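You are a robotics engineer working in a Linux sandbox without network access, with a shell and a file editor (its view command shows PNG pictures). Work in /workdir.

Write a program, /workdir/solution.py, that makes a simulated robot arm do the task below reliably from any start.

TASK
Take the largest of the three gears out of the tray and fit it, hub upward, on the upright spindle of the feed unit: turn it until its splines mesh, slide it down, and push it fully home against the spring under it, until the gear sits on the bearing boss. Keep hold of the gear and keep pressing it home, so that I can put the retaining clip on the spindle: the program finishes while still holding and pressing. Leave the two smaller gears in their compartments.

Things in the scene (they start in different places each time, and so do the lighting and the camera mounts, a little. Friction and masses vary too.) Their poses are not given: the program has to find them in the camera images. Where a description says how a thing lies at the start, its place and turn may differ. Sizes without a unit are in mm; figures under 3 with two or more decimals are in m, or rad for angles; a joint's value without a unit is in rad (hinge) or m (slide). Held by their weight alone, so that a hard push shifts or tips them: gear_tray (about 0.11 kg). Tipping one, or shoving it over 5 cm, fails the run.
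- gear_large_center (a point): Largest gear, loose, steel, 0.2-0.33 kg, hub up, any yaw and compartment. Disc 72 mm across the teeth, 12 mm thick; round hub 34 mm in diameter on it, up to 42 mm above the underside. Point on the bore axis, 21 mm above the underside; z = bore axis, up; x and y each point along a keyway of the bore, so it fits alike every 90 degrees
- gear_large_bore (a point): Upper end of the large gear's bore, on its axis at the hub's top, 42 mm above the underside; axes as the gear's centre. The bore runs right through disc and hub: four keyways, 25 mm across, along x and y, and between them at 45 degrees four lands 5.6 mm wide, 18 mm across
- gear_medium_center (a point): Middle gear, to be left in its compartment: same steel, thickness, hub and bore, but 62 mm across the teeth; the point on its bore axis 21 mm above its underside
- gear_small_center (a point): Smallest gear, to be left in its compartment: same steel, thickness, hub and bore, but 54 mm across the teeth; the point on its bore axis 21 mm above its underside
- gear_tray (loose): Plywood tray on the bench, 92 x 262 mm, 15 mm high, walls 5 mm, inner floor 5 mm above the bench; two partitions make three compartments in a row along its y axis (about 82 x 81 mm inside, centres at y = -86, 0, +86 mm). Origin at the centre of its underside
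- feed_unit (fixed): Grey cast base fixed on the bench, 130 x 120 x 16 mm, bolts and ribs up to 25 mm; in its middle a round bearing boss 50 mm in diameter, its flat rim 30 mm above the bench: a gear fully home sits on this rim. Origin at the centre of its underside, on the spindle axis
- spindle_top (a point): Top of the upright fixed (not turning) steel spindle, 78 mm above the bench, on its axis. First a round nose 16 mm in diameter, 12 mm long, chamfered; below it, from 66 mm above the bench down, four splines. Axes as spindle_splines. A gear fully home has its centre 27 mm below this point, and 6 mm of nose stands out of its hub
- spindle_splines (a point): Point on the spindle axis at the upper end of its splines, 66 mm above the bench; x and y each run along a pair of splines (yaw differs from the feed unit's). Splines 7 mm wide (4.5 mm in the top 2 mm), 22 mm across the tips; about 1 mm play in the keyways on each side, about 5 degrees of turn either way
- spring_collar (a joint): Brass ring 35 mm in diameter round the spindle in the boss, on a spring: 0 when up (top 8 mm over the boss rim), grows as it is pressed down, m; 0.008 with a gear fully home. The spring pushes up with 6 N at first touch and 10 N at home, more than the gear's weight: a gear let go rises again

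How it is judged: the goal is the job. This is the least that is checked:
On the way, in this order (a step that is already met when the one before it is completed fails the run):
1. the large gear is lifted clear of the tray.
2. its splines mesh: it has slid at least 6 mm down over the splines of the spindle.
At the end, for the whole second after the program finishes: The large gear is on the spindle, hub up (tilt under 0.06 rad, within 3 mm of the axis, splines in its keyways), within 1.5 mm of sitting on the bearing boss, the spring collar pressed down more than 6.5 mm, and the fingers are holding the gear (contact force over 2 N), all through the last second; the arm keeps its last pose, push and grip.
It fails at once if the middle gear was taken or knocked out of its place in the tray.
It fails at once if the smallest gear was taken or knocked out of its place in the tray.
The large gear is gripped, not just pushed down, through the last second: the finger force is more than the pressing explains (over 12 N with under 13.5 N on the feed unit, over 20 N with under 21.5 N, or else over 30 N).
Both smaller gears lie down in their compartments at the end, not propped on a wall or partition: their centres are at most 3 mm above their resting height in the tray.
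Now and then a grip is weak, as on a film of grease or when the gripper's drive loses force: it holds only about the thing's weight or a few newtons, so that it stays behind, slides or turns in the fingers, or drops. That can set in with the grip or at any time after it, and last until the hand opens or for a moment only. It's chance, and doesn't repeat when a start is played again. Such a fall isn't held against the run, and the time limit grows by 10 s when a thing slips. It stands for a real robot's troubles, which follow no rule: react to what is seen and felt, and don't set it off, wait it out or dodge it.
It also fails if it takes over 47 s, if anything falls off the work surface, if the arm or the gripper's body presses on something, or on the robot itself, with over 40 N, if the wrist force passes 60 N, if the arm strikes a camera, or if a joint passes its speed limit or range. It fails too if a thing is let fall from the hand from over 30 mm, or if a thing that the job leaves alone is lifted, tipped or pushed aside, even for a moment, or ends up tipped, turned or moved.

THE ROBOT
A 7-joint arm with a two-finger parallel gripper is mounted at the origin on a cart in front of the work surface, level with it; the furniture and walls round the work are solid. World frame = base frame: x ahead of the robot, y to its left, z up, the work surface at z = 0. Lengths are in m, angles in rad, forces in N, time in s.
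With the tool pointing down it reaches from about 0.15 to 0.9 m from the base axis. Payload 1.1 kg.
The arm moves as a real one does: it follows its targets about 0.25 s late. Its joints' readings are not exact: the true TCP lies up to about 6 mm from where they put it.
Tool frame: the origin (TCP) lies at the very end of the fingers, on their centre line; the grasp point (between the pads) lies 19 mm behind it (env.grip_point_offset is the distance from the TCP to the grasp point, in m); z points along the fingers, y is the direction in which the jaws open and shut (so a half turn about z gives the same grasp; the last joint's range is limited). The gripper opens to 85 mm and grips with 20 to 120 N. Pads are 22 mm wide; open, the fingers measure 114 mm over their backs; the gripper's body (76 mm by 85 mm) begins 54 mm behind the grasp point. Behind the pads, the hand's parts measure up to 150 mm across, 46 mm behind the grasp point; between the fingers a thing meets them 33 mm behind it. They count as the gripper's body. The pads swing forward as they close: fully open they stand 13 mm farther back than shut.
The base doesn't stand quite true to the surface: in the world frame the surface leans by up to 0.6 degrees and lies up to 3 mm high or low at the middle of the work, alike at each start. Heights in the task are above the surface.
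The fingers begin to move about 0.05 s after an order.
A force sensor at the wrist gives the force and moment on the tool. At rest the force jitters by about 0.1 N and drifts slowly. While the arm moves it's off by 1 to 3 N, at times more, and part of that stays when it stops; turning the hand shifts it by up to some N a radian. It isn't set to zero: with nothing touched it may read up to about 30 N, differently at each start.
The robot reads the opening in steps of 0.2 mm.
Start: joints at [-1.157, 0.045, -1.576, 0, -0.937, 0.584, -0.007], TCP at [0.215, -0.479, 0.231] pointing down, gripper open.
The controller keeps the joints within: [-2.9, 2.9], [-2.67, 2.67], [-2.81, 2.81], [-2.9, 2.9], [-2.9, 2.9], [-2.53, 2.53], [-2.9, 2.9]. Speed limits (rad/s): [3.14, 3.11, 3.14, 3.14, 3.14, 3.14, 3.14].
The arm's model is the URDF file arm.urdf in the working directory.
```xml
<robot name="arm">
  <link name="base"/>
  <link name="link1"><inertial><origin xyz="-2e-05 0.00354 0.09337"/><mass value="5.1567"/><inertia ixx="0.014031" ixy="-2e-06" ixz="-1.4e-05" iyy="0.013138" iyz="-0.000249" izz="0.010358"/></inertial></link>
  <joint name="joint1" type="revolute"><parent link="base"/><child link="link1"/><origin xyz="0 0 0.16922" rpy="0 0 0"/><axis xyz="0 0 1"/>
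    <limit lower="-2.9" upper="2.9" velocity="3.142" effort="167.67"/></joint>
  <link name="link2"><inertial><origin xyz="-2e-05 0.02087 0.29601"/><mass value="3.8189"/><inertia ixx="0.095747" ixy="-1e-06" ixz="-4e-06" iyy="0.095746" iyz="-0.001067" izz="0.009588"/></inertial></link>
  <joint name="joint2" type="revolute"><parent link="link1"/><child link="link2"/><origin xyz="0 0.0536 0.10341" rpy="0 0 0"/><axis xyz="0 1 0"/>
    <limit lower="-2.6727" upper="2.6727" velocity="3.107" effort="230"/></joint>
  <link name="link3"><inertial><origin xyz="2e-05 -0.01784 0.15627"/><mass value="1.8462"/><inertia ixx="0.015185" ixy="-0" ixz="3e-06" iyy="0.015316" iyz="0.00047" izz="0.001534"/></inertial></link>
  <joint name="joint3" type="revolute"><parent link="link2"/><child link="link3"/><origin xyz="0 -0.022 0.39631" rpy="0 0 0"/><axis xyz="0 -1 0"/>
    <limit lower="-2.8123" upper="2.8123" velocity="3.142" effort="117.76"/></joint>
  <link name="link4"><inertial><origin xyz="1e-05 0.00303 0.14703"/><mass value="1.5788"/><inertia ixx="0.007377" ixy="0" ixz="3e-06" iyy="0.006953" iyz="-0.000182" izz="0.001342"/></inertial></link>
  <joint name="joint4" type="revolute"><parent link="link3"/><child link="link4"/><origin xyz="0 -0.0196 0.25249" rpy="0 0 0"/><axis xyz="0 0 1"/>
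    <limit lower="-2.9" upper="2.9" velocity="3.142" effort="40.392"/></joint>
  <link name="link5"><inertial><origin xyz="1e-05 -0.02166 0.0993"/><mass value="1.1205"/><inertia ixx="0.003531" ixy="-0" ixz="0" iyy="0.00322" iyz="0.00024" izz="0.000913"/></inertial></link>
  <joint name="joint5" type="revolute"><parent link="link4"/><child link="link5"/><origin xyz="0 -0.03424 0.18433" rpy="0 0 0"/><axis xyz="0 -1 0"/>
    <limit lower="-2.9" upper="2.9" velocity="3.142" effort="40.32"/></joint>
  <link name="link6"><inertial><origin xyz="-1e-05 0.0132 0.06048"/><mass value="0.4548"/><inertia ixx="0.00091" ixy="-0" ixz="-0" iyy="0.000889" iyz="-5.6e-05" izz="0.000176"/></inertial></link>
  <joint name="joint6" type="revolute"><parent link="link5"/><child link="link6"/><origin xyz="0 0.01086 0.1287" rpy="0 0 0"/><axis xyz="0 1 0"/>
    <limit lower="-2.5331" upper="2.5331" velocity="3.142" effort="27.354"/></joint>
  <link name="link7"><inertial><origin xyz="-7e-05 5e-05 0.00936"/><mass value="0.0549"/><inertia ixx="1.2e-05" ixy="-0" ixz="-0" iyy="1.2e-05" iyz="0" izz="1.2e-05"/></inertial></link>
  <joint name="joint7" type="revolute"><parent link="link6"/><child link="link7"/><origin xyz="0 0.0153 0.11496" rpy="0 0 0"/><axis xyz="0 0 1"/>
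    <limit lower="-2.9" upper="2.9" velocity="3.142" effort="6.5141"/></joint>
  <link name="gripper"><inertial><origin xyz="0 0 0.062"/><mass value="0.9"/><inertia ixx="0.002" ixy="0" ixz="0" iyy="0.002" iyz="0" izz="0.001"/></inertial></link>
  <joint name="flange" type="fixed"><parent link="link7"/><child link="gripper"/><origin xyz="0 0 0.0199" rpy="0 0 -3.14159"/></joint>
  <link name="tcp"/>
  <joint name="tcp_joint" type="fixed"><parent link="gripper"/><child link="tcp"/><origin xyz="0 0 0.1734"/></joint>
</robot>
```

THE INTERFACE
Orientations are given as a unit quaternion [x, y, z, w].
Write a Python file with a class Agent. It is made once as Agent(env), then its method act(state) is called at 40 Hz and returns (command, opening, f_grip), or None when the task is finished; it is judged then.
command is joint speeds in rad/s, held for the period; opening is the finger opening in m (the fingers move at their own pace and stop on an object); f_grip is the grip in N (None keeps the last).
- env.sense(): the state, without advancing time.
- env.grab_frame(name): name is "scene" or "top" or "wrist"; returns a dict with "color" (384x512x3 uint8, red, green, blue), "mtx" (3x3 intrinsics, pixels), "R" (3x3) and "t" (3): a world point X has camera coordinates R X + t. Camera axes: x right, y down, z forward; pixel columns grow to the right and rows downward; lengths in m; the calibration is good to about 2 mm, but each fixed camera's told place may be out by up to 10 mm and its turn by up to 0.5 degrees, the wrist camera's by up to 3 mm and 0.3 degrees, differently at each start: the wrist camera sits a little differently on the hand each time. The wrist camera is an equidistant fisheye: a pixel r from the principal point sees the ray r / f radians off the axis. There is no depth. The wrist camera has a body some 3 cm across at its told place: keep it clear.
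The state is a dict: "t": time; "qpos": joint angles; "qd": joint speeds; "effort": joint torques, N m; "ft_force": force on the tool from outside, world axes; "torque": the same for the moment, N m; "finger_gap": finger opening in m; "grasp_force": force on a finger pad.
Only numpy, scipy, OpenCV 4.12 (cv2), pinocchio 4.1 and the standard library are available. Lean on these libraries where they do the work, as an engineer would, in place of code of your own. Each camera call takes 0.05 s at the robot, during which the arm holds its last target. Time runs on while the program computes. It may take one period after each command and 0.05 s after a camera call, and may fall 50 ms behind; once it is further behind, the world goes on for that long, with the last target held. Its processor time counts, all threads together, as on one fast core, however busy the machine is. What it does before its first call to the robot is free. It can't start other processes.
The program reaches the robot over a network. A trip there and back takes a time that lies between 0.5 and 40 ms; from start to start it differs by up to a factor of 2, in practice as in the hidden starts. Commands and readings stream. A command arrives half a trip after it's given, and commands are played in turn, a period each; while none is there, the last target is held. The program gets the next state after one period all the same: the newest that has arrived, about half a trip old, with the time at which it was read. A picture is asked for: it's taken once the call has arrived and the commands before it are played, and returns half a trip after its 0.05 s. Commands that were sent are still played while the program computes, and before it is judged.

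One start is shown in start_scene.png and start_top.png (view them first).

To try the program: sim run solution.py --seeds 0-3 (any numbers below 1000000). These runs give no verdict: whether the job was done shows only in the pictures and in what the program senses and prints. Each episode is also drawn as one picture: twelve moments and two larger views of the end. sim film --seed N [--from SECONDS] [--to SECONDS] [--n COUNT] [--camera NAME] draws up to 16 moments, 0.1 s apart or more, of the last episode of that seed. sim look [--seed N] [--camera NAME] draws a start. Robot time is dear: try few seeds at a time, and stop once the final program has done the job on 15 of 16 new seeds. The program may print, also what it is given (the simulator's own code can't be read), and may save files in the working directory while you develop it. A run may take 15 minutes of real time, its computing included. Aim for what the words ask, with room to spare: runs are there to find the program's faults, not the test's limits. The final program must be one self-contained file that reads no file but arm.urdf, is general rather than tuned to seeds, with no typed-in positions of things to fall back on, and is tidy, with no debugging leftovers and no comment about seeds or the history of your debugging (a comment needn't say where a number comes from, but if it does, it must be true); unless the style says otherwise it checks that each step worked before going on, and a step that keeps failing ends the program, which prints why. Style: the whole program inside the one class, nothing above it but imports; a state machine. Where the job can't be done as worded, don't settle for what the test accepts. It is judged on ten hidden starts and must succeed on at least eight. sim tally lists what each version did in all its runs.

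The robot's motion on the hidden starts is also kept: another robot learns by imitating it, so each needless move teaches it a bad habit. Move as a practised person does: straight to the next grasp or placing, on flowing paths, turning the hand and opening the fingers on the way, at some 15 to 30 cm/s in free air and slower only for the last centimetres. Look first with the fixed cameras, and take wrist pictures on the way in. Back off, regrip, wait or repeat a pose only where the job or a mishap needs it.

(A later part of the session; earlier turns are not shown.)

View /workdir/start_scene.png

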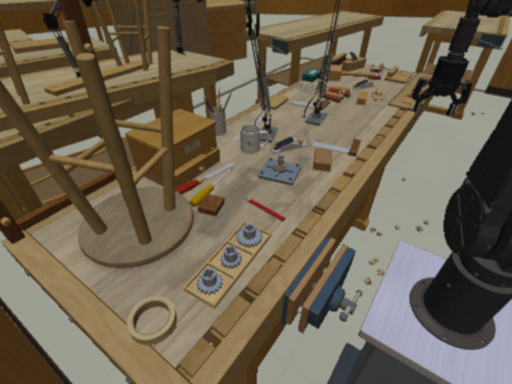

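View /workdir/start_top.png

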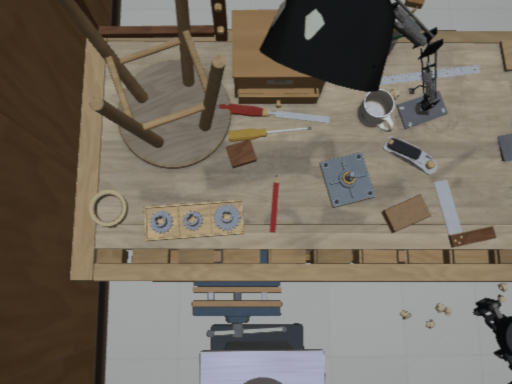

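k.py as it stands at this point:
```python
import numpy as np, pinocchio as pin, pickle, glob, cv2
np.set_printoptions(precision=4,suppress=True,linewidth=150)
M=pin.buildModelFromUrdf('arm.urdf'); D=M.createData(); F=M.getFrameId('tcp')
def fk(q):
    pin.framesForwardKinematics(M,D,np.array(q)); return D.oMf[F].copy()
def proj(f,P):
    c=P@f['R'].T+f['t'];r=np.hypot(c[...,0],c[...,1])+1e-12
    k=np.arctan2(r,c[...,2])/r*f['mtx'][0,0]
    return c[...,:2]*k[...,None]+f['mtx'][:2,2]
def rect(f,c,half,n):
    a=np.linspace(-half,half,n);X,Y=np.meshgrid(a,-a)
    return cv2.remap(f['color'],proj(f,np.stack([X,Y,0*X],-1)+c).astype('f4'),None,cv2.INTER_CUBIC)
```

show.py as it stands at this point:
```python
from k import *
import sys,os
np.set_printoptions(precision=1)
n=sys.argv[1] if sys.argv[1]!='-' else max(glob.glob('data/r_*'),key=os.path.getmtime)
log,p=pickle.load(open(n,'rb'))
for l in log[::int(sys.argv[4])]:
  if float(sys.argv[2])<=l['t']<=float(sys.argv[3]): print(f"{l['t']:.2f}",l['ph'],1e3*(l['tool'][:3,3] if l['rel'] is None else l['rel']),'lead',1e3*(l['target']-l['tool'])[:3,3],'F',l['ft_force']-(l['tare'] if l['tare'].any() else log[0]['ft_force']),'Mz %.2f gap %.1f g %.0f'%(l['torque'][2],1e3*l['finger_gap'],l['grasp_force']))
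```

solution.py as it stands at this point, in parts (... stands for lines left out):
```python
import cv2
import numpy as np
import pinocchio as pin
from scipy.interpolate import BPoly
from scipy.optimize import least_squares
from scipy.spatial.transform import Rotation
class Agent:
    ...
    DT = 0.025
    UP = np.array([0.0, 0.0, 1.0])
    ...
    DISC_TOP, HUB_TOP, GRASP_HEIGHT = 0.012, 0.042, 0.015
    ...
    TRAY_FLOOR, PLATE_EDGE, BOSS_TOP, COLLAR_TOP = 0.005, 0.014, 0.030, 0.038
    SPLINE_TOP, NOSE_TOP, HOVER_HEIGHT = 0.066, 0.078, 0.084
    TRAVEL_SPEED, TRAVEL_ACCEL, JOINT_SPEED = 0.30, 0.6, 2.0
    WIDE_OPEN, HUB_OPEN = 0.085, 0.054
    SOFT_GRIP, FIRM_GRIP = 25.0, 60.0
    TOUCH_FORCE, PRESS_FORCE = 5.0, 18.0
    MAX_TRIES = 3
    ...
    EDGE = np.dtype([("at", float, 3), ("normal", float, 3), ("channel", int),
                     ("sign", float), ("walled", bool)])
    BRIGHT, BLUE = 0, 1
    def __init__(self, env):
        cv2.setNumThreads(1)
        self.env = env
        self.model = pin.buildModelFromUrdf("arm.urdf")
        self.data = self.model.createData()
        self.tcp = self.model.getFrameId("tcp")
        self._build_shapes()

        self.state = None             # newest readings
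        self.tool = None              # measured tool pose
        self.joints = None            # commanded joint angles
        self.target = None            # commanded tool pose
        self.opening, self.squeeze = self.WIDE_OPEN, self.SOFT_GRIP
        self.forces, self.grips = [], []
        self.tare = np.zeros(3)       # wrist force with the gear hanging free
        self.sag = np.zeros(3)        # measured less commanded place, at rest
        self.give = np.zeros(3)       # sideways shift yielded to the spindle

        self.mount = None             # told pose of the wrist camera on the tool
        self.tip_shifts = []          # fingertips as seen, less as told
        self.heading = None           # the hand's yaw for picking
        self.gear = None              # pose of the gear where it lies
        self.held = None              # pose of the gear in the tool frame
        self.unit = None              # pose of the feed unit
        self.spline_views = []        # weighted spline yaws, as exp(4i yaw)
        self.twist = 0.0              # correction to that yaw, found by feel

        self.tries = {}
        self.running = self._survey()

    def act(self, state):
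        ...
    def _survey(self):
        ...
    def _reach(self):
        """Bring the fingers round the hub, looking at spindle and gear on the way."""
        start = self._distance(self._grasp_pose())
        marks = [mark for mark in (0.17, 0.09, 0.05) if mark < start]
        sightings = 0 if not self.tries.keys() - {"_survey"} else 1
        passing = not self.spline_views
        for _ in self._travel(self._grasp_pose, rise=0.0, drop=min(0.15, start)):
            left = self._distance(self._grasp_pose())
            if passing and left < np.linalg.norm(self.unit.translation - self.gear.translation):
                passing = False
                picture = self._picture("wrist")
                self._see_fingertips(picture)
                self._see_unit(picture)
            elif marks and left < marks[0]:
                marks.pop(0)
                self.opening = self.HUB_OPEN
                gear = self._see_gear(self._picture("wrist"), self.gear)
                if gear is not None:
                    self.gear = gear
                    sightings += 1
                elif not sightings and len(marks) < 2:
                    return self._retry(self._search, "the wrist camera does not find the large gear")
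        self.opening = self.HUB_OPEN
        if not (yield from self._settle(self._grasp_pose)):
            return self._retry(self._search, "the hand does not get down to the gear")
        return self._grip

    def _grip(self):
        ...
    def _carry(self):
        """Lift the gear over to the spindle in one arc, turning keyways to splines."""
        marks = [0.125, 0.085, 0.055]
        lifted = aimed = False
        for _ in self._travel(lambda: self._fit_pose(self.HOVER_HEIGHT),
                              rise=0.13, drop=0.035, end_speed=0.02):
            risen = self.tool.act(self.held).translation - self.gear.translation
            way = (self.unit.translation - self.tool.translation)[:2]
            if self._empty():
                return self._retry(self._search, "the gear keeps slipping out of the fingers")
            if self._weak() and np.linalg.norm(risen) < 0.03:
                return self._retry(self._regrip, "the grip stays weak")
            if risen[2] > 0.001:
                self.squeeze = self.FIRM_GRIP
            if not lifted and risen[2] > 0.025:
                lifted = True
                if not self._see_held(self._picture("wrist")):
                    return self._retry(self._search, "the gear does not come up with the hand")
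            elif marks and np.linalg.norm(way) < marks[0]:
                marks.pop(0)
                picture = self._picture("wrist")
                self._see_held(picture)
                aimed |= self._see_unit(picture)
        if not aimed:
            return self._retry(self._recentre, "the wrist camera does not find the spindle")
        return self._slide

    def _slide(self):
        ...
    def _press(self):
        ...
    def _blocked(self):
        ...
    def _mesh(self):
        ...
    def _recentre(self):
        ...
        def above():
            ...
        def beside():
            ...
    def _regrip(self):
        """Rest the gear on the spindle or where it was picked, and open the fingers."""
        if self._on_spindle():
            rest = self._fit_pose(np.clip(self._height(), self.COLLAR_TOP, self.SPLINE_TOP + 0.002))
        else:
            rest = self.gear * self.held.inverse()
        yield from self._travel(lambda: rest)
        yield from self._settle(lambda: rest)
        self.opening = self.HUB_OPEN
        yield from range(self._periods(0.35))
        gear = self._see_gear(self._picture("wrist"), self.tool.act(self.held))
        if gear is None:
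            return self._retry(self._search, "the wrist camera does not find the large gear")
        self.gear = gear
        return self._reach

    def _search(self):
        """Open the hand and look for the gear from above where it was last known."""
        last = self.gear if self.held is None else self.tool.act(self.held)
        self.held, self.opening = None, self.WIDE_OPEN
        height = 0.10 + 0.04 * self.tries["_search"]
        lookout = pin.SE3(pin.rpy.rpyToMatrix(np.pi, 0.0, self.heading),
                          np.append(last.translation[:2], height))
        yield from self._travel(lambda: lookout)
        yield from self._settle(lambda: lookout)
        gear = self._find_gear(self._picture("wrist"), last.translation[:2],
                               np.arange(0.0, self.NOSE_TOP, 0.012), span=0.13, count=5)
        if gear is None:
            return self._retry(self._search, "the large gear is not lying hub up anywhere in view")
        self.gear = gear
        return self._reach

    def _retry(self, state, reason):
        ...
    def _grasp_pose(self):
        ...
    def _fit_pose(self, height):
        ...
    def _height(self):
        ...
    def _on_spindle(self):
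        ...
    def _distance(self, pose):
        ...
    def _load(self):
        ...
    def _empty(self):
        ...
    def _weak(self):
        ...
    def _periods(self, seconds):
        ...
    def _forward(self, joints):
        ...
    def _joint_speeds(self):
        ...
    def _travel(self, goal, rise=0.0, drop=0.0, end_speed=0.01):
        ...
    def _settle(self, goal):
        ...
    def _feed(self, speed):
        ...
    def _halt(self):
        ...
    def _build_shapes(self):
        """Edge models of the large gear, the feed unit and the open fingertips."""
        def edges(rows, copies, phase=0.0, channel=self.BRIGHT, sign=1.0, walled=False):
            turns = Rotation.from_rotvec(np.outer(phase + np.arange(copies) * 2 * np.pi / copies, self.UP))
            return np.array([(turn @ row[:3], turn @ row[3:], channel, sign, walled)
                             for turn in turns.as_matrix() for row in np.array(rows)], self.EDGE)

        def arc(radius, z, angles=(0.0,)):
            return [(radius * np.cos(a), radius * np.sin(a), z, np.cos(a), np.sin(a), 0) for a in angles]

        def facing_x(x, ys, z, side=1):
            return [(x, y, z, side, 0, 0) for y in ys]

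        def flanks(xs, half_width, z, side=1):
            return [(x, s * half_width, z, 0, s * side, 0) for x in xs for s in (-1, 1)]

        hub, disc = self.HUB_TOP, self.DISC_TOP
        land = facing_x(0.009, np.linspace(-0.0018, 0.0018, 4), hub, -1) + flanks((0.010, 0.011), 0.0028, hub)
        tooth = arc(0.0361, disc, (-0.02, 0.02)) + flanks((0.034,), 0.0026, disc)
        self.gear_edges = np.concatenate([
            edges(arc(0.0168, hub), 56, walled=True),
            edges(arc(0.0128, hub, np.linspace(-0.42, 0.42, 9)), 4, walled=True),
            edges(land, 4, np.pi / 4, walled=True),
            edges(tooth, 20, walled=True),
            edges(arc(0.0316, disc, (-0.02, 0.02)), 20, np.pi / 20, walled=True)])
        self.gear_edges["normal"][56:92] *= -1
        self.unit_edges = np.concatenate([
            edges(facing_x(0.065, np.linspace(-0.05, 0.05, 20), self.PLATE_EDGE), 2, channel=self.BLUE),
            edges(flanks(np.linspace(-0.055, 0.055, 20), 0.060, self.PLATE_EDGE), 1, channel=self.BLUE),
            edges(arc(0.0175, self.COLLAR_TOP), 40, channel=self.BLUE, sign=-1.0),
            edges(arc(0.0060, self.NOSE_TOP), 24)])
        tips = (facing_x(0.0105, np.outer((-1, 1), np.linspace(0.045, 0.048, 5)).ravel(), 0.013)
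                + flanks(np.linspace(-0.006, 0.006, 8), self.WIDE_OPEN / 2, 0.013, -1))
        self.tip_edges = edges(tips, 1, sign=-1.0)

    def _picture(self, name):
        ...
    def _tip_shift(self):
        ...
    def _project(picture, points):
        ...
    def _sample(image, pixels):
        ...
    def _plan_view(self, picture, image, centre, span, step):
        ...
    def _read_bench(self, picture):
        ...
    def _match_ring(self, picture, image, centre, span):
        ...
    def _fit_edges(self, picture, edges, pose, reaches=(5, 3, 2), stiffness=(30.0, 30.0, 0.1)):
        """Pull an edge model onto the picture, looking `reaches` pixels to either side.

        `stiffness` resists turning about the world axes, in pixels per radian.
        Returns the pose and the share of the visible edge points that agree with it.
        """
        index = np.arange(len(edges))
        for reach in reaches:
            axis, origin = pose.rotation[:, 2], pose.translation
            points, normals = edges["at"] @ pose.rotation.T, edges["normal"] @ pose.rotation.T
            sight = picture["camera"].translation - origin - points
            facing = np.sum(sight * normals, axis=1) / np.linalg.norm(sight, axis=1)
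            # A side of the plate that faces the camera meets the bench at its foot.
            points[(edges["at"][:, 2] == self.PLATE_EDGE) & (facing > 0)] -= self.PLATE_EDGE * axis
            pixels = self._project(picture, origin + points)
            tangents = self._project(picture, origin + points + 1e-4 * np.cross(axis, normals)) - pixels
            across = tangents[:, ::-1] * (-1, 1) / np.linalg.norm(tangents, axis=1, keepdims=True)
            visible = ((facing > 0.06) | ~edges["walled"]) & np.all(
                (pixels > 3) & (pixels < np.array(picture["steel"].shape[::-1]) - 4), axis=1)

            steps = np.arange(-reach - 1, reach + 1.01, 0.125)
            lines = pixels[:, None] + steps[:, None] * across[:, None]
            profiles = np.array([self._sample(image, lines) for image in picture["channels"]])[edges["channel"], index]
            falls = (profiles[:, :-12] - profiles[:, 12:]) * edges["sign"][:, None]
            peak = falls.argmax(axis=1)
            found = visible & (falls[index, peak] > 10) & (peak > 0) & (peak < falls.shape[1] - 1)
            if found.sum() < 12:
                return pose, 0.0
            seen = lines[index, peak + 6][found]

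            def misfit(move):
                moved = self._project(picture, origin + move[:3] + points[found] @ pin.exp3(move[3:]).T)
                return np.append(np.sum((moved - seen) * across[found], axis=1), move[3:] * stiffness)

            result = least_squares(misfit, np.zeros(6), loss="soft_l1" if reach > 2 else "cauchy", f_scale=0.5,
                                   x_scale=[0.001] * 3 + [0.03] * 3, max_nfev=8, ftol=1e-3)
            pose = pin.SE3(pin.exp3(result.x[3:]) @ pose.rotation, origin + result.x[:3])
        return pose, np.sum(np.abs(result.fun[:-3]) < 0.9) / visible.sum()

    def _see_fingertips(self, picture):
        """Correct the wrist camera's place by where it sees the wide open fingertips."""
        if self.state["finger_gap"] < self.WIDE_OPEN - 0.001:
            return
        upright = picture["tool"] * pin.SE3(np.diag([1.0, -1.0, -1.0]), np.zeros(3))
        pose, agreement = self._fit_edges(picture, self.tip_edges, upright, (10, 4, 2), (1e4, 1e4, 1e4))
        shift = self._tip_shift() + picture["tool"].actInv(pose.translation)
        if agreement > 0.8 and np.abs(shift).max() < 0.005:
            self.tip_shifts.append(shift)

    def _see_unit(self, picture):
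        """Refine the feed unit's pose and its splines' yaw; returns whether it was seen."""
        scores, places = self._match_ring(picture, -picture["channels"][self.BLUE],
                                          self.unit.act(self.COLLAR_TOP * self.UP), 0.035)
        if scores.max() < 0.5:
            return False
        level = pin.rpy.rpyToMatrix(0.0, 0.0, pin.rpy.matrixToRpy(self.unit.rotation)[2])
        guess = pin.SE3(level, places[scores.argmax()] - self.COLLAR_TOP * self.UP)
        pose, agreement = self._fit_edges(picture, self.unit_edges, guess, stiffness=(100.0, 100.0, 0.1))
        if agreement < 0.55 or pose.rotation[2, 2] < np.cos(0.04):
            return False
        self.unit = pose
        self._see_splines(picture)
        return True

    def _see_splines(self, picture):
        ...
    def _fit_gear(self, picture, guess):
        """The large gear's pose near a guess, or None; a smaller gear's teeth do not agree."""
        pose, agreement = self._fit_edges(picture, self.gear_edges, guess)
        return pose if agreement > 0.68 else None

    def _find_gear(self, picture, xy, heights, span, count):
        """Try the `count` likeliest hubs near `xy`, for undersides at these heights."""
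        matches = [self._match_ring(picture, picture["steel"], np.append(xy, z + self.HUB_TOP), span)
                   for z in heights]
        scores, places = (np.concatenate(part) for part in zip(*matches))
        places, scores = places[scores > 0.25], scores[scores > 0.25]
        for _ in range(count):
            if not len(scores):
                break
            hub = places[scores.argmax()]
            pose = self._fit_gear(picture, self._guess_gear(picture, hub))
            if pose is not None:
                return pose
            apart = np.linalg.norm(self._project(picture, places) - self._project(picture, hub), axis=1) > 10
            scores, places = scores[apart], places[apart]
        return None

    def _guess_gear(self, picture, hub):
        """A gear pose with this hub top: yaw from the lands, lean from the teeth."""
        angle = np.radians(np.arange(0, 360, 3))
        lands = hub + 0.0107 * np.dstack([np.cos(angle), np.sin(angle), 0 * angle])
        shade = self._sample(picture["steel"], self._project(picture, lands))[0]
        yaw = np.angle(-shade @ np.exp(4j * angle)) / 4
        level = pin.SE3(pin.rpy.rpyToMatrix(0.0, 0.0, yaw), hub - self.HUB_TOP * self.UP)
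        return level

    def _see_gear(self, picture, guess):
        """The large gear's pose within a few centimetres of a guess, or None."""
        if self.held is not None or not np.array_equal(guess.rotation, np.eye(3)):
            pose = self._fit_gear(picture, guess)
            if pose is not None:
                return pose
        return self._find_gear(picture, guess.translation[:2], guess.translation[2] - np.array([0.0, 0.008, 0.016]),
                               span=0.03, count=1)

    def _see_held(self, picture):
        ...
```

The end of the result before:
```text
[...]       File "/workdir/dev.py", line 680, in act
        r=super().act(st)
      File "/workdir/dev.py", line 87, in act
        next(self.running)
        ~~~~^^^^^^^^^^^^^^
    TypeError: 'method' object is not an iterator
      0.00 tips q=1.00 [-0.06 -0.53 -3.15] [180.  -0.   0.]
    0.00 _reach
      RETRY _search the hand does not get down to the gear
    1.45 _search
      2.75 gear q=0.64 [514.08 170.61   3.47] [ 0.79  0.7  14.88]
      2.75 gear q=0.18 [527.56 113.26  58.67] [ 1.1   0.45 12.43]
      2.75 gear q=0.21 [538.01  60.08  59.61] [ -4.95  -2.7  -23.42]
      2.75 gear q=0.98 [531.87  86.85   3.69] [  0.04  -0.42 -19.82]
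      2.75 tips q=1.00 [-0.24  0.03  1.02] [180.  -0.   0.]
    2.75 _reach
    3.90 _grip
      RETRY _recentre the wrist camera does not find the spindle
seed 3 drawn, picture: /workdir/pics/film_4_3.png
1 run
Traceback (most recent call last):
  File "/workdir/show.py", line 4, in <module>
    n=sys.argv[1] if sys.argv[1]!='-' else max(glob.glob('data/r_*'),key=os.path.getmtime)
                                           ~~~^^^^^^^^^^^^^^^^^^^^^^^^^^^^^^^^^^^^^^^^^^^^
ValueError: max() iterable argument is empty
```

```bash
cd /workdir; wc -l solution.py dev.py devtail.py; grep -n "    def \|^class" dev.py; sed -n 78,95p dev.py; sed -n '/def _travel/,/def _feed/p' solution.py; sed -n '/def _recentre/,/def _regrip/p' solution.py
```

View /workdir/pics/film_4_3.png

```text
  653 solution.py
  692 dev.py
   39 devtail.py
 1384 total
9:class Agent:
48:    def __init__(self, env):
78:    def act(self, state):
96:    def _survey(self):
112:    def _reach(self):
139:    def _grip(self):
158:    def _carry(self):
185:    def _slide(self):
204:    def _press(self):
230:    def _blocked(self):
242:    def _mesh(self):
258:    def _recentre(self):
260:        def above():
263:        def beside():
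278:    def _regrip(self):
294:    def _search(self):
310:    def _retry(self, state, reason):
320:    def _grasp_pose(self):
327:    def _fit_pose(self, height):
335:    def _height(self):
339:    def _on_spindle(self):
343:    def _distance(self, pose):
346:    def _load(self):
349:    def _empty(self):
352:    def _weak(self):
357:    def _periods(self, seconds):
360:    def _forward(self, joints):
364:    def _joint_speeds(self):
377:    def _travel(self, goal, rise=0.0, drop=0.0, end_speed=0.01):
405:    def _settle(self, goal):
414:    def _feed(self, speed):
422:    def _halt(self):
428:    def _build_shapes(self):
430:        def edges(rows, copies, phase=0.0, channel=self.BRIGHT, sign=1.0, walled=False):
435:        def arc(radius, z, angles=(0.0,)):
438:        def facing_x(x, ys, z, side=1):
441:        def flanks(xs, half_width, z, side=1):
463:    def _picture(self, name):
476:    def _tip_shift(self):
480:    def _project(picture, points):
487:    def _sample(image, pixels):
490:    def _plan_view(self, picture, image, centre, span, step):
496:    def _read_bench(self, picture):
516:    def _match_ring(self, picture, image, centre, span):
523:    def _fit_edges(self, picture, edges, pose, reaches=(5, 3, 2), stiffness=(30.0, 30.0, 0.1)):
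553:            def misfit(move):
562:    def _see_fingertips(self, picture):
572:    def _see_unit(self, picture):
587:    def _see_splines(self, picture):
607:    def _fit_gear(self, picture, guess):
612:    def _find_gear(self, picture, xy, heights, span, count):
629:    def _guess_gear(self, picture, hub):
638:    def _see_gear(self, picture, guess):
647:    def _see_held(self, picture):
659:class Agent(Base):
660:    def __init__(s,env):
663:            def grab_frame(_,n):
666:    def fmt(s,T): return 'None' if T is None else f'{T.translation*1e3} {np.degrees(pin.rpy.matrixToRpy(T.rotation))}'
667:    def _picture(s,n):
669:    def _fit_edges(s,p,e,*a,**k):
674:    def _see_splines(s,p):
676:    def _retry(s,st,r):
678:    def act(s,st):
    def act(self, state):
        self.state = state
        self.tool = self._forward(state["qpos"])
        self.forces = self.forces[-11:] + [np.array(state["ft_force"])]
        self.grips = self.grips[-3:] + [state["grasp_force"]]
        if self.joints is None:
            self.joints, self.target = np.array(state["qpos"]), self.tool.copy()
        while True:
            try:
                next(self.running)
                return self._joint_speeds(), self.opening, self.squeeze
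            except StopIteration as transition:
                if transition.value is None:
                    return None
                self.running = transition.value()

    # ------------------------------------------------------------------ states

    def _travel(self, goal, rise=0.0, drop=0.0, end_speed=0.01):
        """Follow a Bezier curve to goal(), which may change on the way.

        The curve leaves upward if `rise` is given and arrives from above if `drop` is.
        """
        start, end = self.target.copy(), goal()
        leave = [0.0, 0.6 * rise, rise] if rise else [0.0]
        arrive = [drop, 0.6 * drop, 0.0] if drop else [0.0]
        grid = np.linspace(0.0, 1.0, 200)
        along = speed = 0.0
        while along < 1.0:
            end = pin.SE3.Interpolate(end, goal(), 0.2)
            corners = np.vstack([start.translation + np.outer(leave, self.UP),
                                 end.translation - np.outer(arrive, end.rotation[:, 2])])
            curve = BPoly(corners[:, None], [0.0, 1.0])
            lengths = np.append(0.0, np.cumsum(np.linalg.norm(np.diff(curve(grid), axis=0), axis=1) + 1e-9))
            done = np.interp(along, grid, lengths)
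            left = lengths[-1] - done
            turn = pin.log3(start.rotation.T @ end.rotation)
            speed = min(speed + self.TRAVEL_ACCEL * self.DT, self.TRAVEL_SPEED,
                        end_speed + min(5.0 * left, np.sqrt(self.TRAVEL_ACCEL * left)),
                        0.8 * lengths[-1] / (np.linalg.norm(turn) + 1e-9))
            done += speed * self.DT
            along = np.interp(done, lengths, grid)
            share = min(1.0, done / (0.8 * lengths[-1]))
            self.target = pin.SE3(start.rotation @ pin.exp3(turn * share ** 2 * (3 - 2 * share)), curve(along))
            yield

    def _settle(self, goal):
        """Let the arm catch up with goal(); returns whether it did."""
        for _ in range(self._periods(1.0)):
            if self._distance(goal()) < 0.0025:
                return True
            self.target = pin.SE3.Interpolate(self.target, goal(), 0.2)
            yield
        return False

    def _feed(self, speed):
    def _recentre(self):
        """Lift the gear off and draw it back until the camera sees the spindle again."""
        def above():
            return self._fit_pose(self.HOVER_HEIGHT + 0.008)

        def beside():
            return above() * pin.SE3(np.eye(3), np.array([-0.055, 0.0, 0.0]))

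        yield from self._travel(above)
        yield from self._travel(beside)
        yield from self._settle(beside)
        self.give, self.twist = np.zeros(3), 0.0
        picture = self._picture("wrist")
        if not self._see_held(picture):
            return self._retry(self._search, "the gear keeps slipping out of the fingers")
        if not self._see_unit(picture):
            return self._retry(self._recentre, "the wrist camera does not find the spindle")
        yield from self._travel(lambda: self._fit_pose(self.HOVER_HEIGHT), drop=0.015, end_speed=0.02)
        return self._slide

    def _regrip(self):
```

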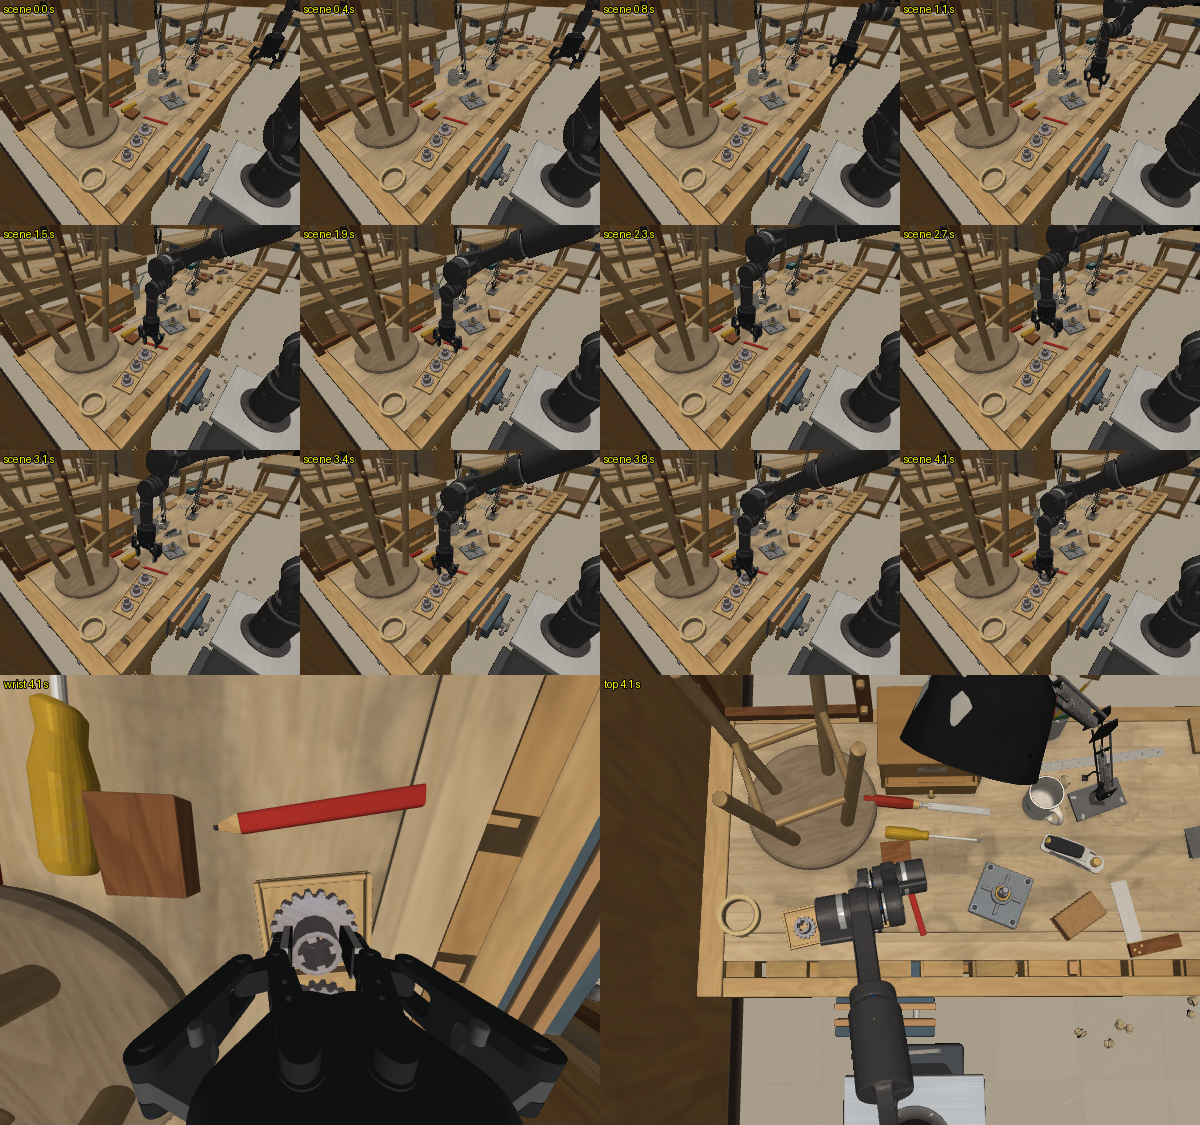

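```bash
cd /workdir; cat > t4.py <<'E'
from k import *
import solution,inspect
d=pickle.load(open(glob.glob('data/start*')[0],'rb'))
class E:
    def grab_frame(s,n): return d[n]
a=solution.Agent(E());st=dict(d['st'])
print({n:inspect.isgeneratorfunction(getattr(a,n)) for n in '_survey _reach _grip _carry _slide _press _blocked _mesh _recentre _regrip _search _travel _settle'.split()})
for i in range(130):
    r=a.act(st)
    if r is None: break
    st=dict(st,qpos=st['qpos']+r[0]/40,t=i/40)
    if i%10==0: print(i,a.running.__name__,a.target.translation,abs(r[0]).max())
E
python3 t4.py; python3 -V
```

```text
{'_survey': True, '_reach': True, '_grip': True, '_carry': False, '_slide': True, '_press': True, '_blocked': True, '_mesh': True, '_recentre': True, '_regrip': True, '_search': True, '_travel': True, '_settle': True}
0 _reach [0.48   0.2088 0.02  ] 2.0
10 _reach [0.48   0.2088 0.02  ] 2.0
20 _reach [0.48   0.2088 0.02  ] 2.0
30 _reach [0.48   0.2088 0.02  ] 2.0
40 _grip [0.48   0.2088 0.02  ] 1.3322676295501878e-14
50 _grip [0.48   0.2088 0.02  ] 8.881784197001252e-15
60 _grip [0.48   0.2088 0.02  ] 8.454394123044145e-16
70 _search [0.48   0.2088 0.0211] 0.04765645707471622
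80 _search [0.48   0.2088 0.0492] 0.2628865331732999
90 _search [0.48   0.2088 0.0997] 0.21717902272806455
100 _search [0.48   0.2088 0.1298] 0.08814520190294495
110 _search [0.48   0.2088 0.1388] 0.02328908629118054
120 _grip [ 0.5399  0.1805 -0.0096] 1.8854695582604108e-10
Python 3.13.15
```

```bash
cd /workdir; cat > ed.py <<'E'
def edit(*pairs,fn='solution.py'):
    s=open(fn).read()
    for a,b in zip(pairs[::2],pairs[1::2]):
        assert s.count(a)==1,(s.count(a),a)
        s=s.replace(a,b)
    open(fn,'w').write(s)
E
python3 - <<'E'
from ed import edit
edit('''        sightings = 0 if not self.tries.keys() - {"_survey"} else 1
''','',
'''                    self.gear = gear
                    sightings += 1
                elif not sightings and len(marks) < 2:
                    return self._retry(self._search, "the wrist camera does not find the large gear")
''','''                    self.gear, self.sighted = gear, True
                elif not self.sighted and len(marks) < 2:
                    return self._retry(self._search, "the wrist camera does not find the large gear")
            yield
''',
'''        passing = not self.spline_views
''','''        passing = not self.sighted
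''',
'''                aimed |= self._see_unit(picture)
''','''                aimed |= self._see_unit(picture)
            yield
''',
'''        self.held = None              # pose''','''        self.sighted = False          # whether the wrist camera has confirmed it
        self.held = None              # pose''',
'''anywhere in view")
        self.gear = gear
''','''anywhere in view")
        self.gear, self.sighted = gear, True
''',
'rise=0.0, drop=min','drop=min',
'''        def arc(radius, z, angles=(0.0,)):
            return [(radius * np.cos(a), radius * np.sin(a), z, np.cos(a), np.sin(a), 0) for a in angles]''',
'''        def arc(radius, z, angles=(0.0,), side=1):
            return [(radius * c, radius * s, z, side * c, side * s, 0)
                    for c, s in zip(np.cos(angles), np.sin(angles))]''',
'0.42, 9)), 4','0.42, 9), -1), 4',
'''        self.gear_edges["normal"][56:92] *= -1
''','',
'''Returns the pose and the share of the visible edge points that agree with it.''','''Returns the pose and whether each edge point agrees with it, masked where hidden.''',
'return pose, 0.0','return pose, np.ma.zeros(len(edges))',
'''        return pose, np.sum(np.abs(result.fun[:-3]) < 0.9) / visible.sum()''',
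'''        found[found] = np.abs(result.fun[:-3]) < 0.9
        return pose, np.ma.array(found, mask=~visible)''',
'agreement > 0.8 ','agreement.mean() > 0.8 ','agreement < 0.55','agreement.mean() < 0.55',
'''        return pose if agreement > 0.68 else None''','''        teeth = self.gear_edges["at"][:, 2] == self.DISC_TOP
        return pose if agreement[teeth].mean() > 0.6 and agreement[~teeth].mean() > 0.6 else None''',
'''        level = pin.SE3(pin.rpy.rpyToMatrix(0.0, 0.0, yaw), hub - self.HUB_TOP * self.UP)
        return level
''','''        leans = np.mgrid[-0.45:0.46:0.03, -0.45:0.46:0.03, 0:1].reshape(3, -1).T if leaning else np.zeros((1, 3))
        turns = Rotation.from_rotvec(leans).as_matrix() @ pin.rpy.rpyToMatrix(0.0, 0.0, yaw)
        # Tooth tops are bright and the gaps between them are not.
        pitch = np.arange(40) * np.pi / 20
        rim = np.array([0.034 * np.cos(pitch), 0.034 * np.sin(pitch), np.full(40, self.DISC_TOP - self.HUB_TOP)])
        shade = self._sample(picture["steel"], self._project(picture, hub + (turns @ rim).swapaxes(1, 2)))
        turn = turns[np.clip(shade[:, ::2] - shade[:, 1::2], -30, 30).sum(axis=1).argmax()]
        return pin.SE3(turn, hub - self.HUB_TOP * turn[:, 2])
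''',
'def _guess_gear(self, picture, hub):','def _guess_gear(self, picture, hub, leaning):',
'''            pose = self._fit_gear(picture, self._guess_gear(picture, hub))
            if pose is not None:
                return pose
''','''            for leaning in (False, True):
                pose = self._fit_gear(picture, self._guess_gear(picture, hub, leaning))
                if pose is not None:
                    return pose
''',
'if self.held is not None or not np.array_equal(guess.rotation, np.eye(3)):','if self.sighted:')
edit('q={q:.2f}','q={q.mean():.2f}/{q[-60:].mean():.2f}',fn='devtail.py')
E
python3 t4.py; cat solution.py devtail.py > dev.py; sim run dev.py --seeds 3; python3 show.py - 3 30 3
```

```text
{'_survey': True, '_reach': True, '_grip': True, '_carry': True, '_slide': True, '_press': True, '_blocked': True, '_mesh': True, '_recentre': True, '_regrip': True, '_search': True, '_travel': True, '_settle': True}
0 _reach [ 0.2149 -0.4782  0.2306] 0.02630826696167432
10 _reach [ 0.2237 -0.4556  0.2285] 0.2744568164664152
20 _reach [ 0.2457 -0.3984  0.2232] 0.5502936969006211
30 _reach [ 0.2726 -0.3287  0.2163] 0.6869017636189878
40 _reach [ 0.2995 -0.2591  0.2087] 0.8081270482030578
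50 _reach [ 0.3263 -0.1896  0.2003] 0.8917024615272684
60 _reach [ 0.3531 -0.1202  0.1908] 0.9109281070185826
70 _reach [ 0.3798 -0.051   0.1797] 0.85529075676682
80 _reach [0.4063 0.0179 0.1663] 0.7404657659511749
90 _reach [0.4326 0.0859 0.149 ] 0.5922411386180038
100 _reach [0.4579 0.1515 0.1233] 0.5261898314085972
110 _search [0.4723 0.1888 0.1006] 0.10057514345670704
120 _search [0.4773 0.2017 0.1261] 0.18132724206522788
seed 3: ran (13.11 s, 0.42 s of it while the program computed)
  peaks (forces smoothed over 0.04 s; joint_speed as a share of its limit): {'wrist_N': 14.66, 'joint_speed': 0.39}
  printed:
      0.00 tips q=1.00/1.00 [-0.06 -0.53 -3.15] [180.  -0.   0.]
    0.00 _reach
      2.38 tips q=0.88/0.88 [-0.23  0.06  0.88] [180.  -0.   0.]
      2.38 unit q=0.86/0.73 [ 566.33 -211.34   -0.92] [ -0.3    0.08 157.15]
         splines [34.] [5.3]
      2.92 gear q=0.66/0.69 [532.79  87.04   6.21] [ -0.35  -0.48 -19.76]
      3.32 gear q=0.98/1.00 [532.17  86.51   4.96] [ -0.17  -0.49 -19.76]
      3.54 gear q=0.94/1.00 [531.91  85.87   5.58] [ -0.12  -0.37 -19.49]
    4.26 _grip
    4.51 _carry
      5.06 gear q=0.90/0.96 [ 1.    0.45 15.39] [179.82  -0.08 -62.51]
      5.88 gear q=0.90/0.96 [ 0.98  0.47 15.45] [179.81  -0.11 -62.2 ]
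      5.88 unit q=0.91/0.78 [ 563.88 -212.3    -0.28] [ -0.55   0.   157.15]
         splines [34. 35.] [ 5.3  14.91]
      6.03 gear q=0.91/1.00 [ 1.02  0.46 15.38] [179.81  -0.1  -62.44]
      6.03 unit q=0.88/0.85 [ 564.05 -211.92    0.25] [ -0.69   0.09 157.15]
         splines [34. 35. 35.] [ 5.3  14.91 27.21]
      6.19 gear q=0.91/1.00 [ 1.    0.33 15.44] [179.88   0.07 -62.24]
      6.19 unit q=0.83/0.95 [ 564.11 -211.88    0.65] [ -0.56   0.22 157.1 ]
         splines [34. 35. 35. 35.] [ 5.3  14.91 27.21 31.96]
    6.69 _slide
    8.74 _press
      10.64 gear q=0.86/1.00 [ 1.13  0.37 15.37] [179.53   0.12 -62.11]
    Gear home: pressing with 17 N, gripping with 61 N.
    10.73 after
    END load [-2.77  2.31 17.15] grip 61.29557702690363 h 0.03157922445891637 give [-0.06  0.    0.  ] sag [ 0.87 -0.1   1.28] tips [-0.18 -0.5  -2.71]
    /workdir/data/r_66237453.pkl
seed 3 drawn, picture: /workdir/pics/film_5_3.png
1 run
3.02 _reach [488.7   6.8 136.3] lead [ 28.3  48.1 -31.5] F [ 0.1 -0.3 -0.5] Mz 0.05 gap 85.1 g 0
3.09 _reach [496.8  21.9 127.7] lead [ 26.9  47.6 -35.7] F [-1.1  0.1 -0.9] Mz 0.05 gap 81.6 g 0
3.17 _reach [503.   34.2 120. ] lead [ 25.1  44.3 -41.7] F [-0.2 -0.2 -0.4] Mz 0.06 gap 71.6 g 0
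3.24 _reach [509.8  47.2 111.5] lead [ 20.8  36.3 -46.6] F [ 0.3 -0.8 -0.2] Mz 0.03 gap 61.0 g 0
3.32 _reach [516.   59.5 101.1] lead [ 15.9  26.3 -48.3] F [ 0.8 -0.5  0.3] Mz 0.04 gap 54.0 g 0
3.47 _reach [524.   76.7  77.6] lead [  8.1   9.8 -35.8] F [-0.1  0.5 -0.9] Mz 0.05 gap 54.0 g 0
3.54 _reach [527.   80.9  68.4] lead [  5.1   5.7 -34.6] F [-0.6  0.8 -0.4] Mz 0.05 gap 54.0 g 0
3.68 _reach [533.5  84.9  53.8] lead [ -1.5   1.4 -25. ] F [ 0.8 -0.1 -0.1] Mz 0.06 gap 54.0 g 0
3.76 _reach [533.9  85.6  46.7] lead [ -2.    0.5 -21.2] F [ 0.2  0.1 -0.3] Mz 0.05 gap 54.0 g 0
3.83 _reach [533.5  85.8  40.4] lead [ -1.7   0.2 -17.2] F [ 0.2  0.2 -0.5] Mz 0.05 gap 54.0 g 0
3.91 _reach [533.2  85.8  34.9] lead [ -1.3   0.2 -13.3] F [ 0.1  0.3 -0.4] Mz 0.05 gap 54.0 g 0
3.98 _reach [532.9  85.7  30.6] lead [-1.1  0.2 -9.9] F [-0.  -0.4 -0.3] Mz 0.05 gap 54.0 g 0
4.06 _reach [532.8  85.7  27.3] lead [-0.9  0.2 -6.8] F [ 0.  -0.6 -0.1] Mz 0.04 gap 54.0 g 0
4.13 _reach [532.7  85.7  25. ] lead [-0.9  0.2 -4.4] F [ 0.1 -0.4 -0.4] Mz 0.04 gap 54.0 g 0
4.21 _reach [532.7  85.7  23.4] lead [-0.8  0.2 -2.8] F [ 0.2 -0.1 -0.3] Mz 0.05 gap 54.0 g 0
4.28 _grip [532.7  85.7  22.5] lead [-0.8  0.2 -1.9] F [-0.1  0.  -0.2] Mz 0.05 gap 54.0 g 0
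4.36 _grip [532.7  85.7  22. ] lead [-0.9  0.2 -1.5] F [-0.  -0.5 -0.3] Mz 0.05 gap 50.6 g 0
4.43 _grip [532.7  85.9  21.8] lead [-0.8  0.  -1.2] F [-0.3 -0.4 -0.2] Mz 0.05 gap 39.5 g 0
4.51 _carry [ 147.1 -260.5    5.3] lead [-1.  -0.2 -0.9] F [-1.  -0.8 11.1] Mz 0.07 gap 34.1 g 25
4.58 _carry [ 147.1 -260.5    5.3] lead [-1.  -0.2  2.5] F [-1.3 -1.  11.1] Mz 0.05 gap 34.1 g 25
4.66 _carry [ 147.1 -260.5    5.3] lead [-1.  -0.2  9.3] F [-1.3 -1.  11.1] Mz 0.06 gap 34.1 g 25
4.73 _carry [ 147.1 -260.6    5.3] lead [-0.9 -0.6 19.4] F [-1.4 -1.  11.1] Mz 0.05 gap 34.1 g 25
4.81 _carry [ 147.2 -260.5    5.6] lead [-0.7 -2.3 32.5] F [ 0.4 -0.2 -3.5] Mz 0.05 gap 33.9 g 25
4.88 _carry [ 149.5 -259.4    8.2] lead [ 2.4 -7.2 45.9] F [-0.3  0.2 -5.9] Mz 0.03 gap 33.0 g 63
4.96 _carry [ 151.3 -258.1   15.8] lead [  5.8 -18.1  54.8] F [-0.9  0.1 -4.5] Mz 0.04 gap 33.0 g 60
5.03 _carry [ 149.1 -257.3   28.5] lead [  6.2 -34.3  55.7] F [ 0.2  0.5 -4.5] Mz 0.04 gap 33.0 g 60
5.18 _carry [ 138.3 -247.2   59.5] lead [  3.4 -41.8  34.9] F [-0.2 -0.6 -2.2] Mz 0.04 gap 33.0 g 60
5.26 _carry [ 132.9 -239.6   71.1] lead [  3.9 -54.1  29.7] F [ 0.9 -0.7 -2.3] Mz 0.06 gap 33.0 g 60
5.33 _carry [ 128.1 -230.5   79.9] lead [  5.4 -65.7  25.4] F [ 0.2  1.  -2.7] Mz 0.04 gap 33.0 g 60
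5.41 _carry [ 121.5 -218.1   87.6] lead [  6.6 -73.8  20.8] F [-0.1  0.6 -2.5] Mz 0.04 gap 33.0 g 60
5.48 _carry [ 112.7 -202.9   94.4] lead [  6.9 -78.7  15.9] F [-0.3  0.4 -2.6] Mz 0.03 gap 33.0 g 60
5.56 _carry [ 102.8 -185.9  100.1] lead [  7.  -81.4  11.3] F [ 1.  -0.1 -3.4] Mz 0.04 gap 33.0 g 60
5.63 _carry [  92.2 -167.8  105.5] lead [  6.8 -82.8   6. ] F [-0.1 -0.  -2.7] Mz 0.04 gap 33.0 g 60
5.71 _carry [  81.  -149.2  110.3] lead [  6.2 -82.1   0.6] F [-0.5  1.1 -1.1] Mz 0.04 gap 33.0 g 60
5.78 _carry [  70.3 -129.9  113. ] lead [  6.  -79.2  -3.3] F [ 0.2 -0.7 -2.8] Mz 0.04 gap 33.0 g 60
5.86 _carry [  60.6 -110.6  113.9] lead [  6.4 -74.6  -6.1] F [-0.2 -0.3 -2.9] Mz 0.05 gap 33.0 g 60
6.00 _carry [ 40.9 -78.9 112.3] lead [  3.9 -51.8  -7.6] F [-1.  -0.9 -3.4] Mz 0.05 gap 33.0 g 60
6.14 _carry [ 28.1 -54.5 110. ] lead [  2.4 -38.   -8.3] F [-0.1 -1.2 -3. ] Mz 0.04 gap 33.0 g 60
6.29 _carry [ 19.  -36.4 107.6] lead [  1.9 -28.9  -9.4] F [-0.4  0.3 -2.8] Mz 0.04 gap 33.0 g 60
6.37 _carry [ 14.8 -28.5 106. ] lead [  1.6 -27.3 -11.8] F [-0.3  0.1 -3.1] Mz 0.05 gap 33.0 g 60
6.44 _carry [ 11.4 -22.  103.9] lead [  1.2 -23.4 -14. ] F [-0.1  0.  -3. ] Mz 0.03 gap 33.0 g 60
6.52 _carry [  8.  -15.7 101.1] lead [  0.6 -17.2 -14.8] F [-0.6 -0.4 -2.9] Mz 0.03 gap 33.0 g 60
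6.59 _carry [  5.4 -10.   97.6] lead [  0.4 -11.1 -13.7] F [ 0.3 -0.2 -2.3] Mz 0.05 gap 33.0 g 60
6.67 _carry [ 4.2 -5.8 93.6] lead [  0.8  -6.8 -10.9] F [ 0.2 -0.1 -2.8] Mz 0.04 gap 33.0 g 60
6.74 _slide [ 3.1 -3.4 90.1] lead [ 0.7 -4.1 -8.7] F [-0.1  0.  -0.3] Mz 0.03 gap 33.0 g 60
6.82 _slide [ 1.5 -2.1 87.7] lead [-0.3 -2.3 -7.7] F [-0.2 -0.3 -0.1] Mz 0.04 gap 33.0 g 60
6.89 _slide [ 0.2 -1.4 86.2] lead [-1.2 -1.2 -7.6] F [ 0.  -0.1 -0.1] Mz 0.04 gap 33.0 g 60
6.97 _slide [-0.9 -1.1 85.1] lead [-2.  -0.5 -7.8] F [0.1 0.2 0.3] Mz 0.03 gap 33.0 g 60
7.04 _slide [-1.7 -0.9 84.1] lead [-2.7 -0.  -8.2] F [ 0.  -0.5  0.3] Mz 0.03 gap 33.0 g 60
7.12 _slide [-1.6 -0.7 82.4] lead [-2.5  0.1 -7.8] F [0.2 0.1 0. ] Mz 0.03 gap 33.0 g 60
7.19 _slide [-0.9 -0.6 80.3] lead [-1.8 -0.1 -7.1] F [-0.2  0.1  0.1] Mz 0.04 gap 33.0 g 60
7.27 _slide [-0.4 -0.5 78.4] lead [-1.3 -0.2 -6.5] F [-0.   0.1  0. ] Mz 0.05 gap 33.0 g 60
7.34 _slide [-0.1 -0.4 76.8] lead [-1.1 -0.2 -6.2] F [-0.2 -0.1  0.3] Mz 0.04 gap 33.0 g 60
7.42 _slide [ 0.  -0.4 75.2] lead [-0.9 -0.2 -6. ] F [-0.3  0.3 -0.1] Mz 0.03 gap 33.0 g 60
7.49 _slide [ 0.1 -0.3 73.8] lead [-0.8 -0.2 -5.9] F [-0.1 -0.1  0.1] Mz 0.03 gap 33.0 g 60
7.57 _slide [ 0.1 -0.3 72.4] lead [-0.8 -0.2 -5.9] F [ 0.1  0.  -0.2] Mz 0.04 gap 33.0 g 60
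7.64 _slide [ 0.2 -0.1 71. ] lead [-0.7 -0.  -5.8] F [-0.3 -0.1  0.1] Mz 0.05 gap 33.0 g 60
7.72 _slide [ 0.2  0.1 69.6] lead [-0.6  0.1 -5.8] F [-0.2 -0.1  0.2] Mz 0.03 gap 33.0 g 60
7.79 _slide [ 0.2  0.1 68.2] lead [-0.6  0.2 -5.8] F [-0.3  0.   0. ] Mz 0.04 gap 33.0 g 60
7.87 _slide [ 0.2  0.2 66.9] lead [-0.5  0.2 -5.8] F [-0.1 -0.2  0.3] Mz 0.03 gap 33.0 g 60
7.94 _slide [ 0.2  0.2 65.5] lead [-0.5  0.3 -5.7] F [-0.3  0.   0.4] Mz 0.04 gap 33.0 g 60
8.02 _slide [ 0.2  0.3 64.1] lead [-0.5  0.3 -5.7] F [-0.3  0.1  0.5] Mz 0.05 gap 33.0 g 60
8.09 _slide [ 0.2  0.3 62.8] lead [-0.5  0.3 -6.5] F [-0.1  0.1  0.4] Mz 0.04 gap 33.0 g 60
8.17 _slide [ 0.2  0.3 61.4] lead [-0.5  0.4 -8.9] F [-0.1  0.  -0.1] Mz 0.03 gap 33.0 g 60
8.24 _slide [ 0.2  0.3 60. ] lead [ -0.5   0.4 -11.2] F [-0.2  0.   0.1] Mz 0.04 gap 33.0 g 60
8.32 _slide [-0.   0.4 57.9] lead [ -0.6   0.5 -12.9] F [-0.2 -0.3  0.5] Mz 0.05 gap 33.0 g 60
8.39 _slide [ 0.   0.4 55. ] lead [ -0.6   0.6 -13.7] F [-0.3 -0.5  0.6] Mz 0.05 gap 33.0 g 60
8.47 _slide [ 0.1  0.5 51.6] lead [ -0.5   0.5 -13.4] F [-0.1  0.   0.3] Mz 0.03 gap 33.0 g 60
8.54 _slide [ 0.2  0.5 48. ] lead [ -0.4   0.5 -12.2] F [-0.  -0.1  0.1] Mz 0.04 gap 33.0 g 60
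8.62 _slide [ 0.3  0.5 44.5] lead [ -0.3   0.5 -10.3] F [-0.3  0.4 -0. ] Mz 0.04 gap 33.0 g 60
8.69 _slide [ 0.4  0.6 41.4] lead [-0.2  0.5 -8.2] F [-0.1  0.3  0.2] Mz 0.03 gap 33.0 g 60
8.77 _press [ 0.4  0.6 39. ] lead [-0.3  0.6 -6.3] F [-1.   1.2  6.2] Mz 0.04 gap 33.0 g 60
8.84 _press [-0.2  0.6 37.7] lead [-0.7  0.8 -5.3] F [-1.4  0.8  6.6] Mz 0.03 gap 33.0 g 60
8.92 _press [-0.6  0.6 36.5] lead [-1.1  0.9 -4.4] F [-1.2  0.6  7.3] Mz 0.02 gap 33.0 g 60
8.99 _press [-0.5  0.6 35.5] lead [-1.1  0.9 -3.6] F [-0.8  0.8  7.8] Mz 0.02 gap 33.0 g 60
9.07 _press [-0.5  0.7 34.7] lead [-1.1  0.9 -3. ] F [-0.8  1.1  8.1] Mz 0.03 gap 33.0 g 60
9.14 _press [-0.5  0.7 34.2] lead [-1.1  0.9 -2.7] F [-1.   0.6  8.4] Mz 0.03 gap 33.0 g 60
9.22 _press [-0.5  0.7 33.8] lead [-1.1  0.9 -2.6] F [-1.4  0.9  8.6] Mz 0.03 gap 33.0 g 61
9.29 _press [-0.5  0.7 33.6] lead [-1.1  0.9 -2.5] F [-1.4  0.7  8.9] Mz 0.04 gap 33.0 g 61
9.37 _press [-0.5  0.7 33.3] lead [-1.1  0.9 -2.5] F [-1.5  0.9  9. ] Mz 0.04 gap 33.0 g 61
9.44 _press [-0.5  0.7 33.1] lead [-1.1  0.9 -2.5] F [-1.4  0.8  9. ] Mz 0.03 gap 33.0 g 61
9.52 _press [-0.5  0.7 32.9] lead [-1.1  0.9 -2.5] F [-1.4  0.9  9.1] Mz 0.03 gap 33.0 g 61
9.59 _press [-0.5  0.7 32.7] lead [-1.1  0.9 -2.5] F [-1.6  0.7  9.5] Mz 0.02 gap 33.0 g 61
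9.67 _press [-0.5  0.7 32.5] lead [-1.1  0.9 -2.5] F [-1.4  0.9  9.5] Mz 0.02 gap 33.0 g 61
9.74 _press [-0.5  0.7 32.3] lead [-1.1  0.9 -2.5] F [-1.4  0.8  9.4] Mz 0.03 gap 33.0 g 61
9.82 _press [-0.5  0.7 32.1] lead [-1.1  0.9 -2.5] F [-1.2  0.9  9.6] Mz 0.03 gap 33.0 g 61
9.89 _press [-0.5  0.7 32. ] lead [-1.1  0.9 -2.5] F [-1.5  0.8  9.8] Mz 0.03 gap 33.0 g 61
9.97 _press [-0.5  0.7 31.8] lead [-1.1  0.9 -2.5] F [-1.3  0.7  9.6] Mz 0.04 gap 33.0 g 61
10.04 _press [-0.5  0.7 31.6] lead [-1.   0.9 -2.5] F [-1.7  1.5 11.2] Mz 0.03 gap 33.0 g 61
10.12 _press [-0.5  0.7 31.6] lead [-1.   0.9 -2.6] F [-1.8  1.6 11.9] Mz 0.03 gap 33.0 g 61
10.19 _press [-0.5  0.7 31.6] lead [-1.   0.9 -2.7] F [-1.8  2.1 13. ] Mz 0.03 gap 33.0 g 61
10.27 _press [-0.6  0.7 31.6] lead [-1.1  1.  -2.8] F [-2.2  1.5 13.7] Mz 0.01 gap 33.0 g 61
10.34 _press [-0.7  0.7 31.6] lead [-1.2  1.  -2.9] F [-2.4  1.7 14.4] Mz 0.01 gap 33.0 g 61
10.42 _press [-0.7  0.7 31.5] lead [-1.2  1.  -3. ] F [-2.6  1.6 15.3] Mz 0.01 gap 33.0 g 61
10.49 _press [-0.7  0.7 31.5] lead [-1.2  1.  -3. ] F [-2.8  1.7 16. ] Mz 0.01 gap 33.0 g 61
10.57 _press [-0.7  0.7 31.5] lead [-1.2  1.  -3. ] F [-2.7  2.1 16.3] Mz 0.01 gap 33.0 g 61
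10.64 _press [-0.8  0.8 31.6] lead [-1.2  1.  -3.1] F [-2.9  2.  16.6] Mz 0.01 gap 33.0 g 61
10.78 after [-0.8  0.8 31.6] lead [-1.2  1.  -3.1] F [-2.8  2.2 17. ] Mz 0.01 gap 33.0 g 61
10.86 after [-0.8  0.8 31.6] lead [-1.2  1.  -3.1] F [-2.7  2.2 17. ] Mz 0.01 gap 33.0 g 61
10.93 after [-0.8  0.8 31.6] lead [-1.2  1.  -3.1] F [-2.7  2.2 17.1] Mz 0.00 gap 33.0 g 61
11.01 after [-0.8  0.8 31.6] lead [-1.2  1.  -3.1] F [-2.7  2.4 17.2] Mz 0.01 gap 33.0 g 61
11.08 after [-0.8  0.8 31.6] lead [-1.2  1.  -3.1] F [-2.6  2.4 17.1] Mz 0.00 gap 33.0 g 61
11.16 after [-0.8  0.8 31.6] lead [-1.2  1.  -3.1] F [-2.8  2.3 17.1] Mz 0.01 gap 33.0 g 61
11.23 after [-0.8  0.8 31.6] lead [-1.2  1.  -3.1] F [-2.9  2.  17.2] Mz 0.01 gap 33.0 g 61
11.31 after [-0.8  0.8 31.6] lead [-1.2  1.  -3.1] F [-2.7  2.3 17.2] Mz 0.02 gap 33.0 g 61
11.38 after [-0.8  0.8 31.6] lead [-1.2  1.  -3.1] F [-2.9  2.4 17.2] Mz 0.02 gap 33.0 g 61
11.46 after [-0.8  0.8 31.6] lead [-1.2  1.  -3.1] F [-2.7  2.1 17.1] Mz 0.01 gap 33.0 g 61
11.53 after [-0.8  0.8 31.6] lead [-1.2  1.  -3.1] F [-2.9  2.3 17.2] Mz 0.01 gap 33.0 g 61
11.61 after [-0.8  0.8 31.6] lead [-1.2  1.  -3.1] F [-2.8  2.3 17.3] Mz 0.02 gap 33.0 g 61
11.68 after [-0.8  0.8 31.6] lead [-1.2  1.  -3.1] F [-2.9  2.3 17. ] Mz 0.00 gap 33.0 g 61
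```

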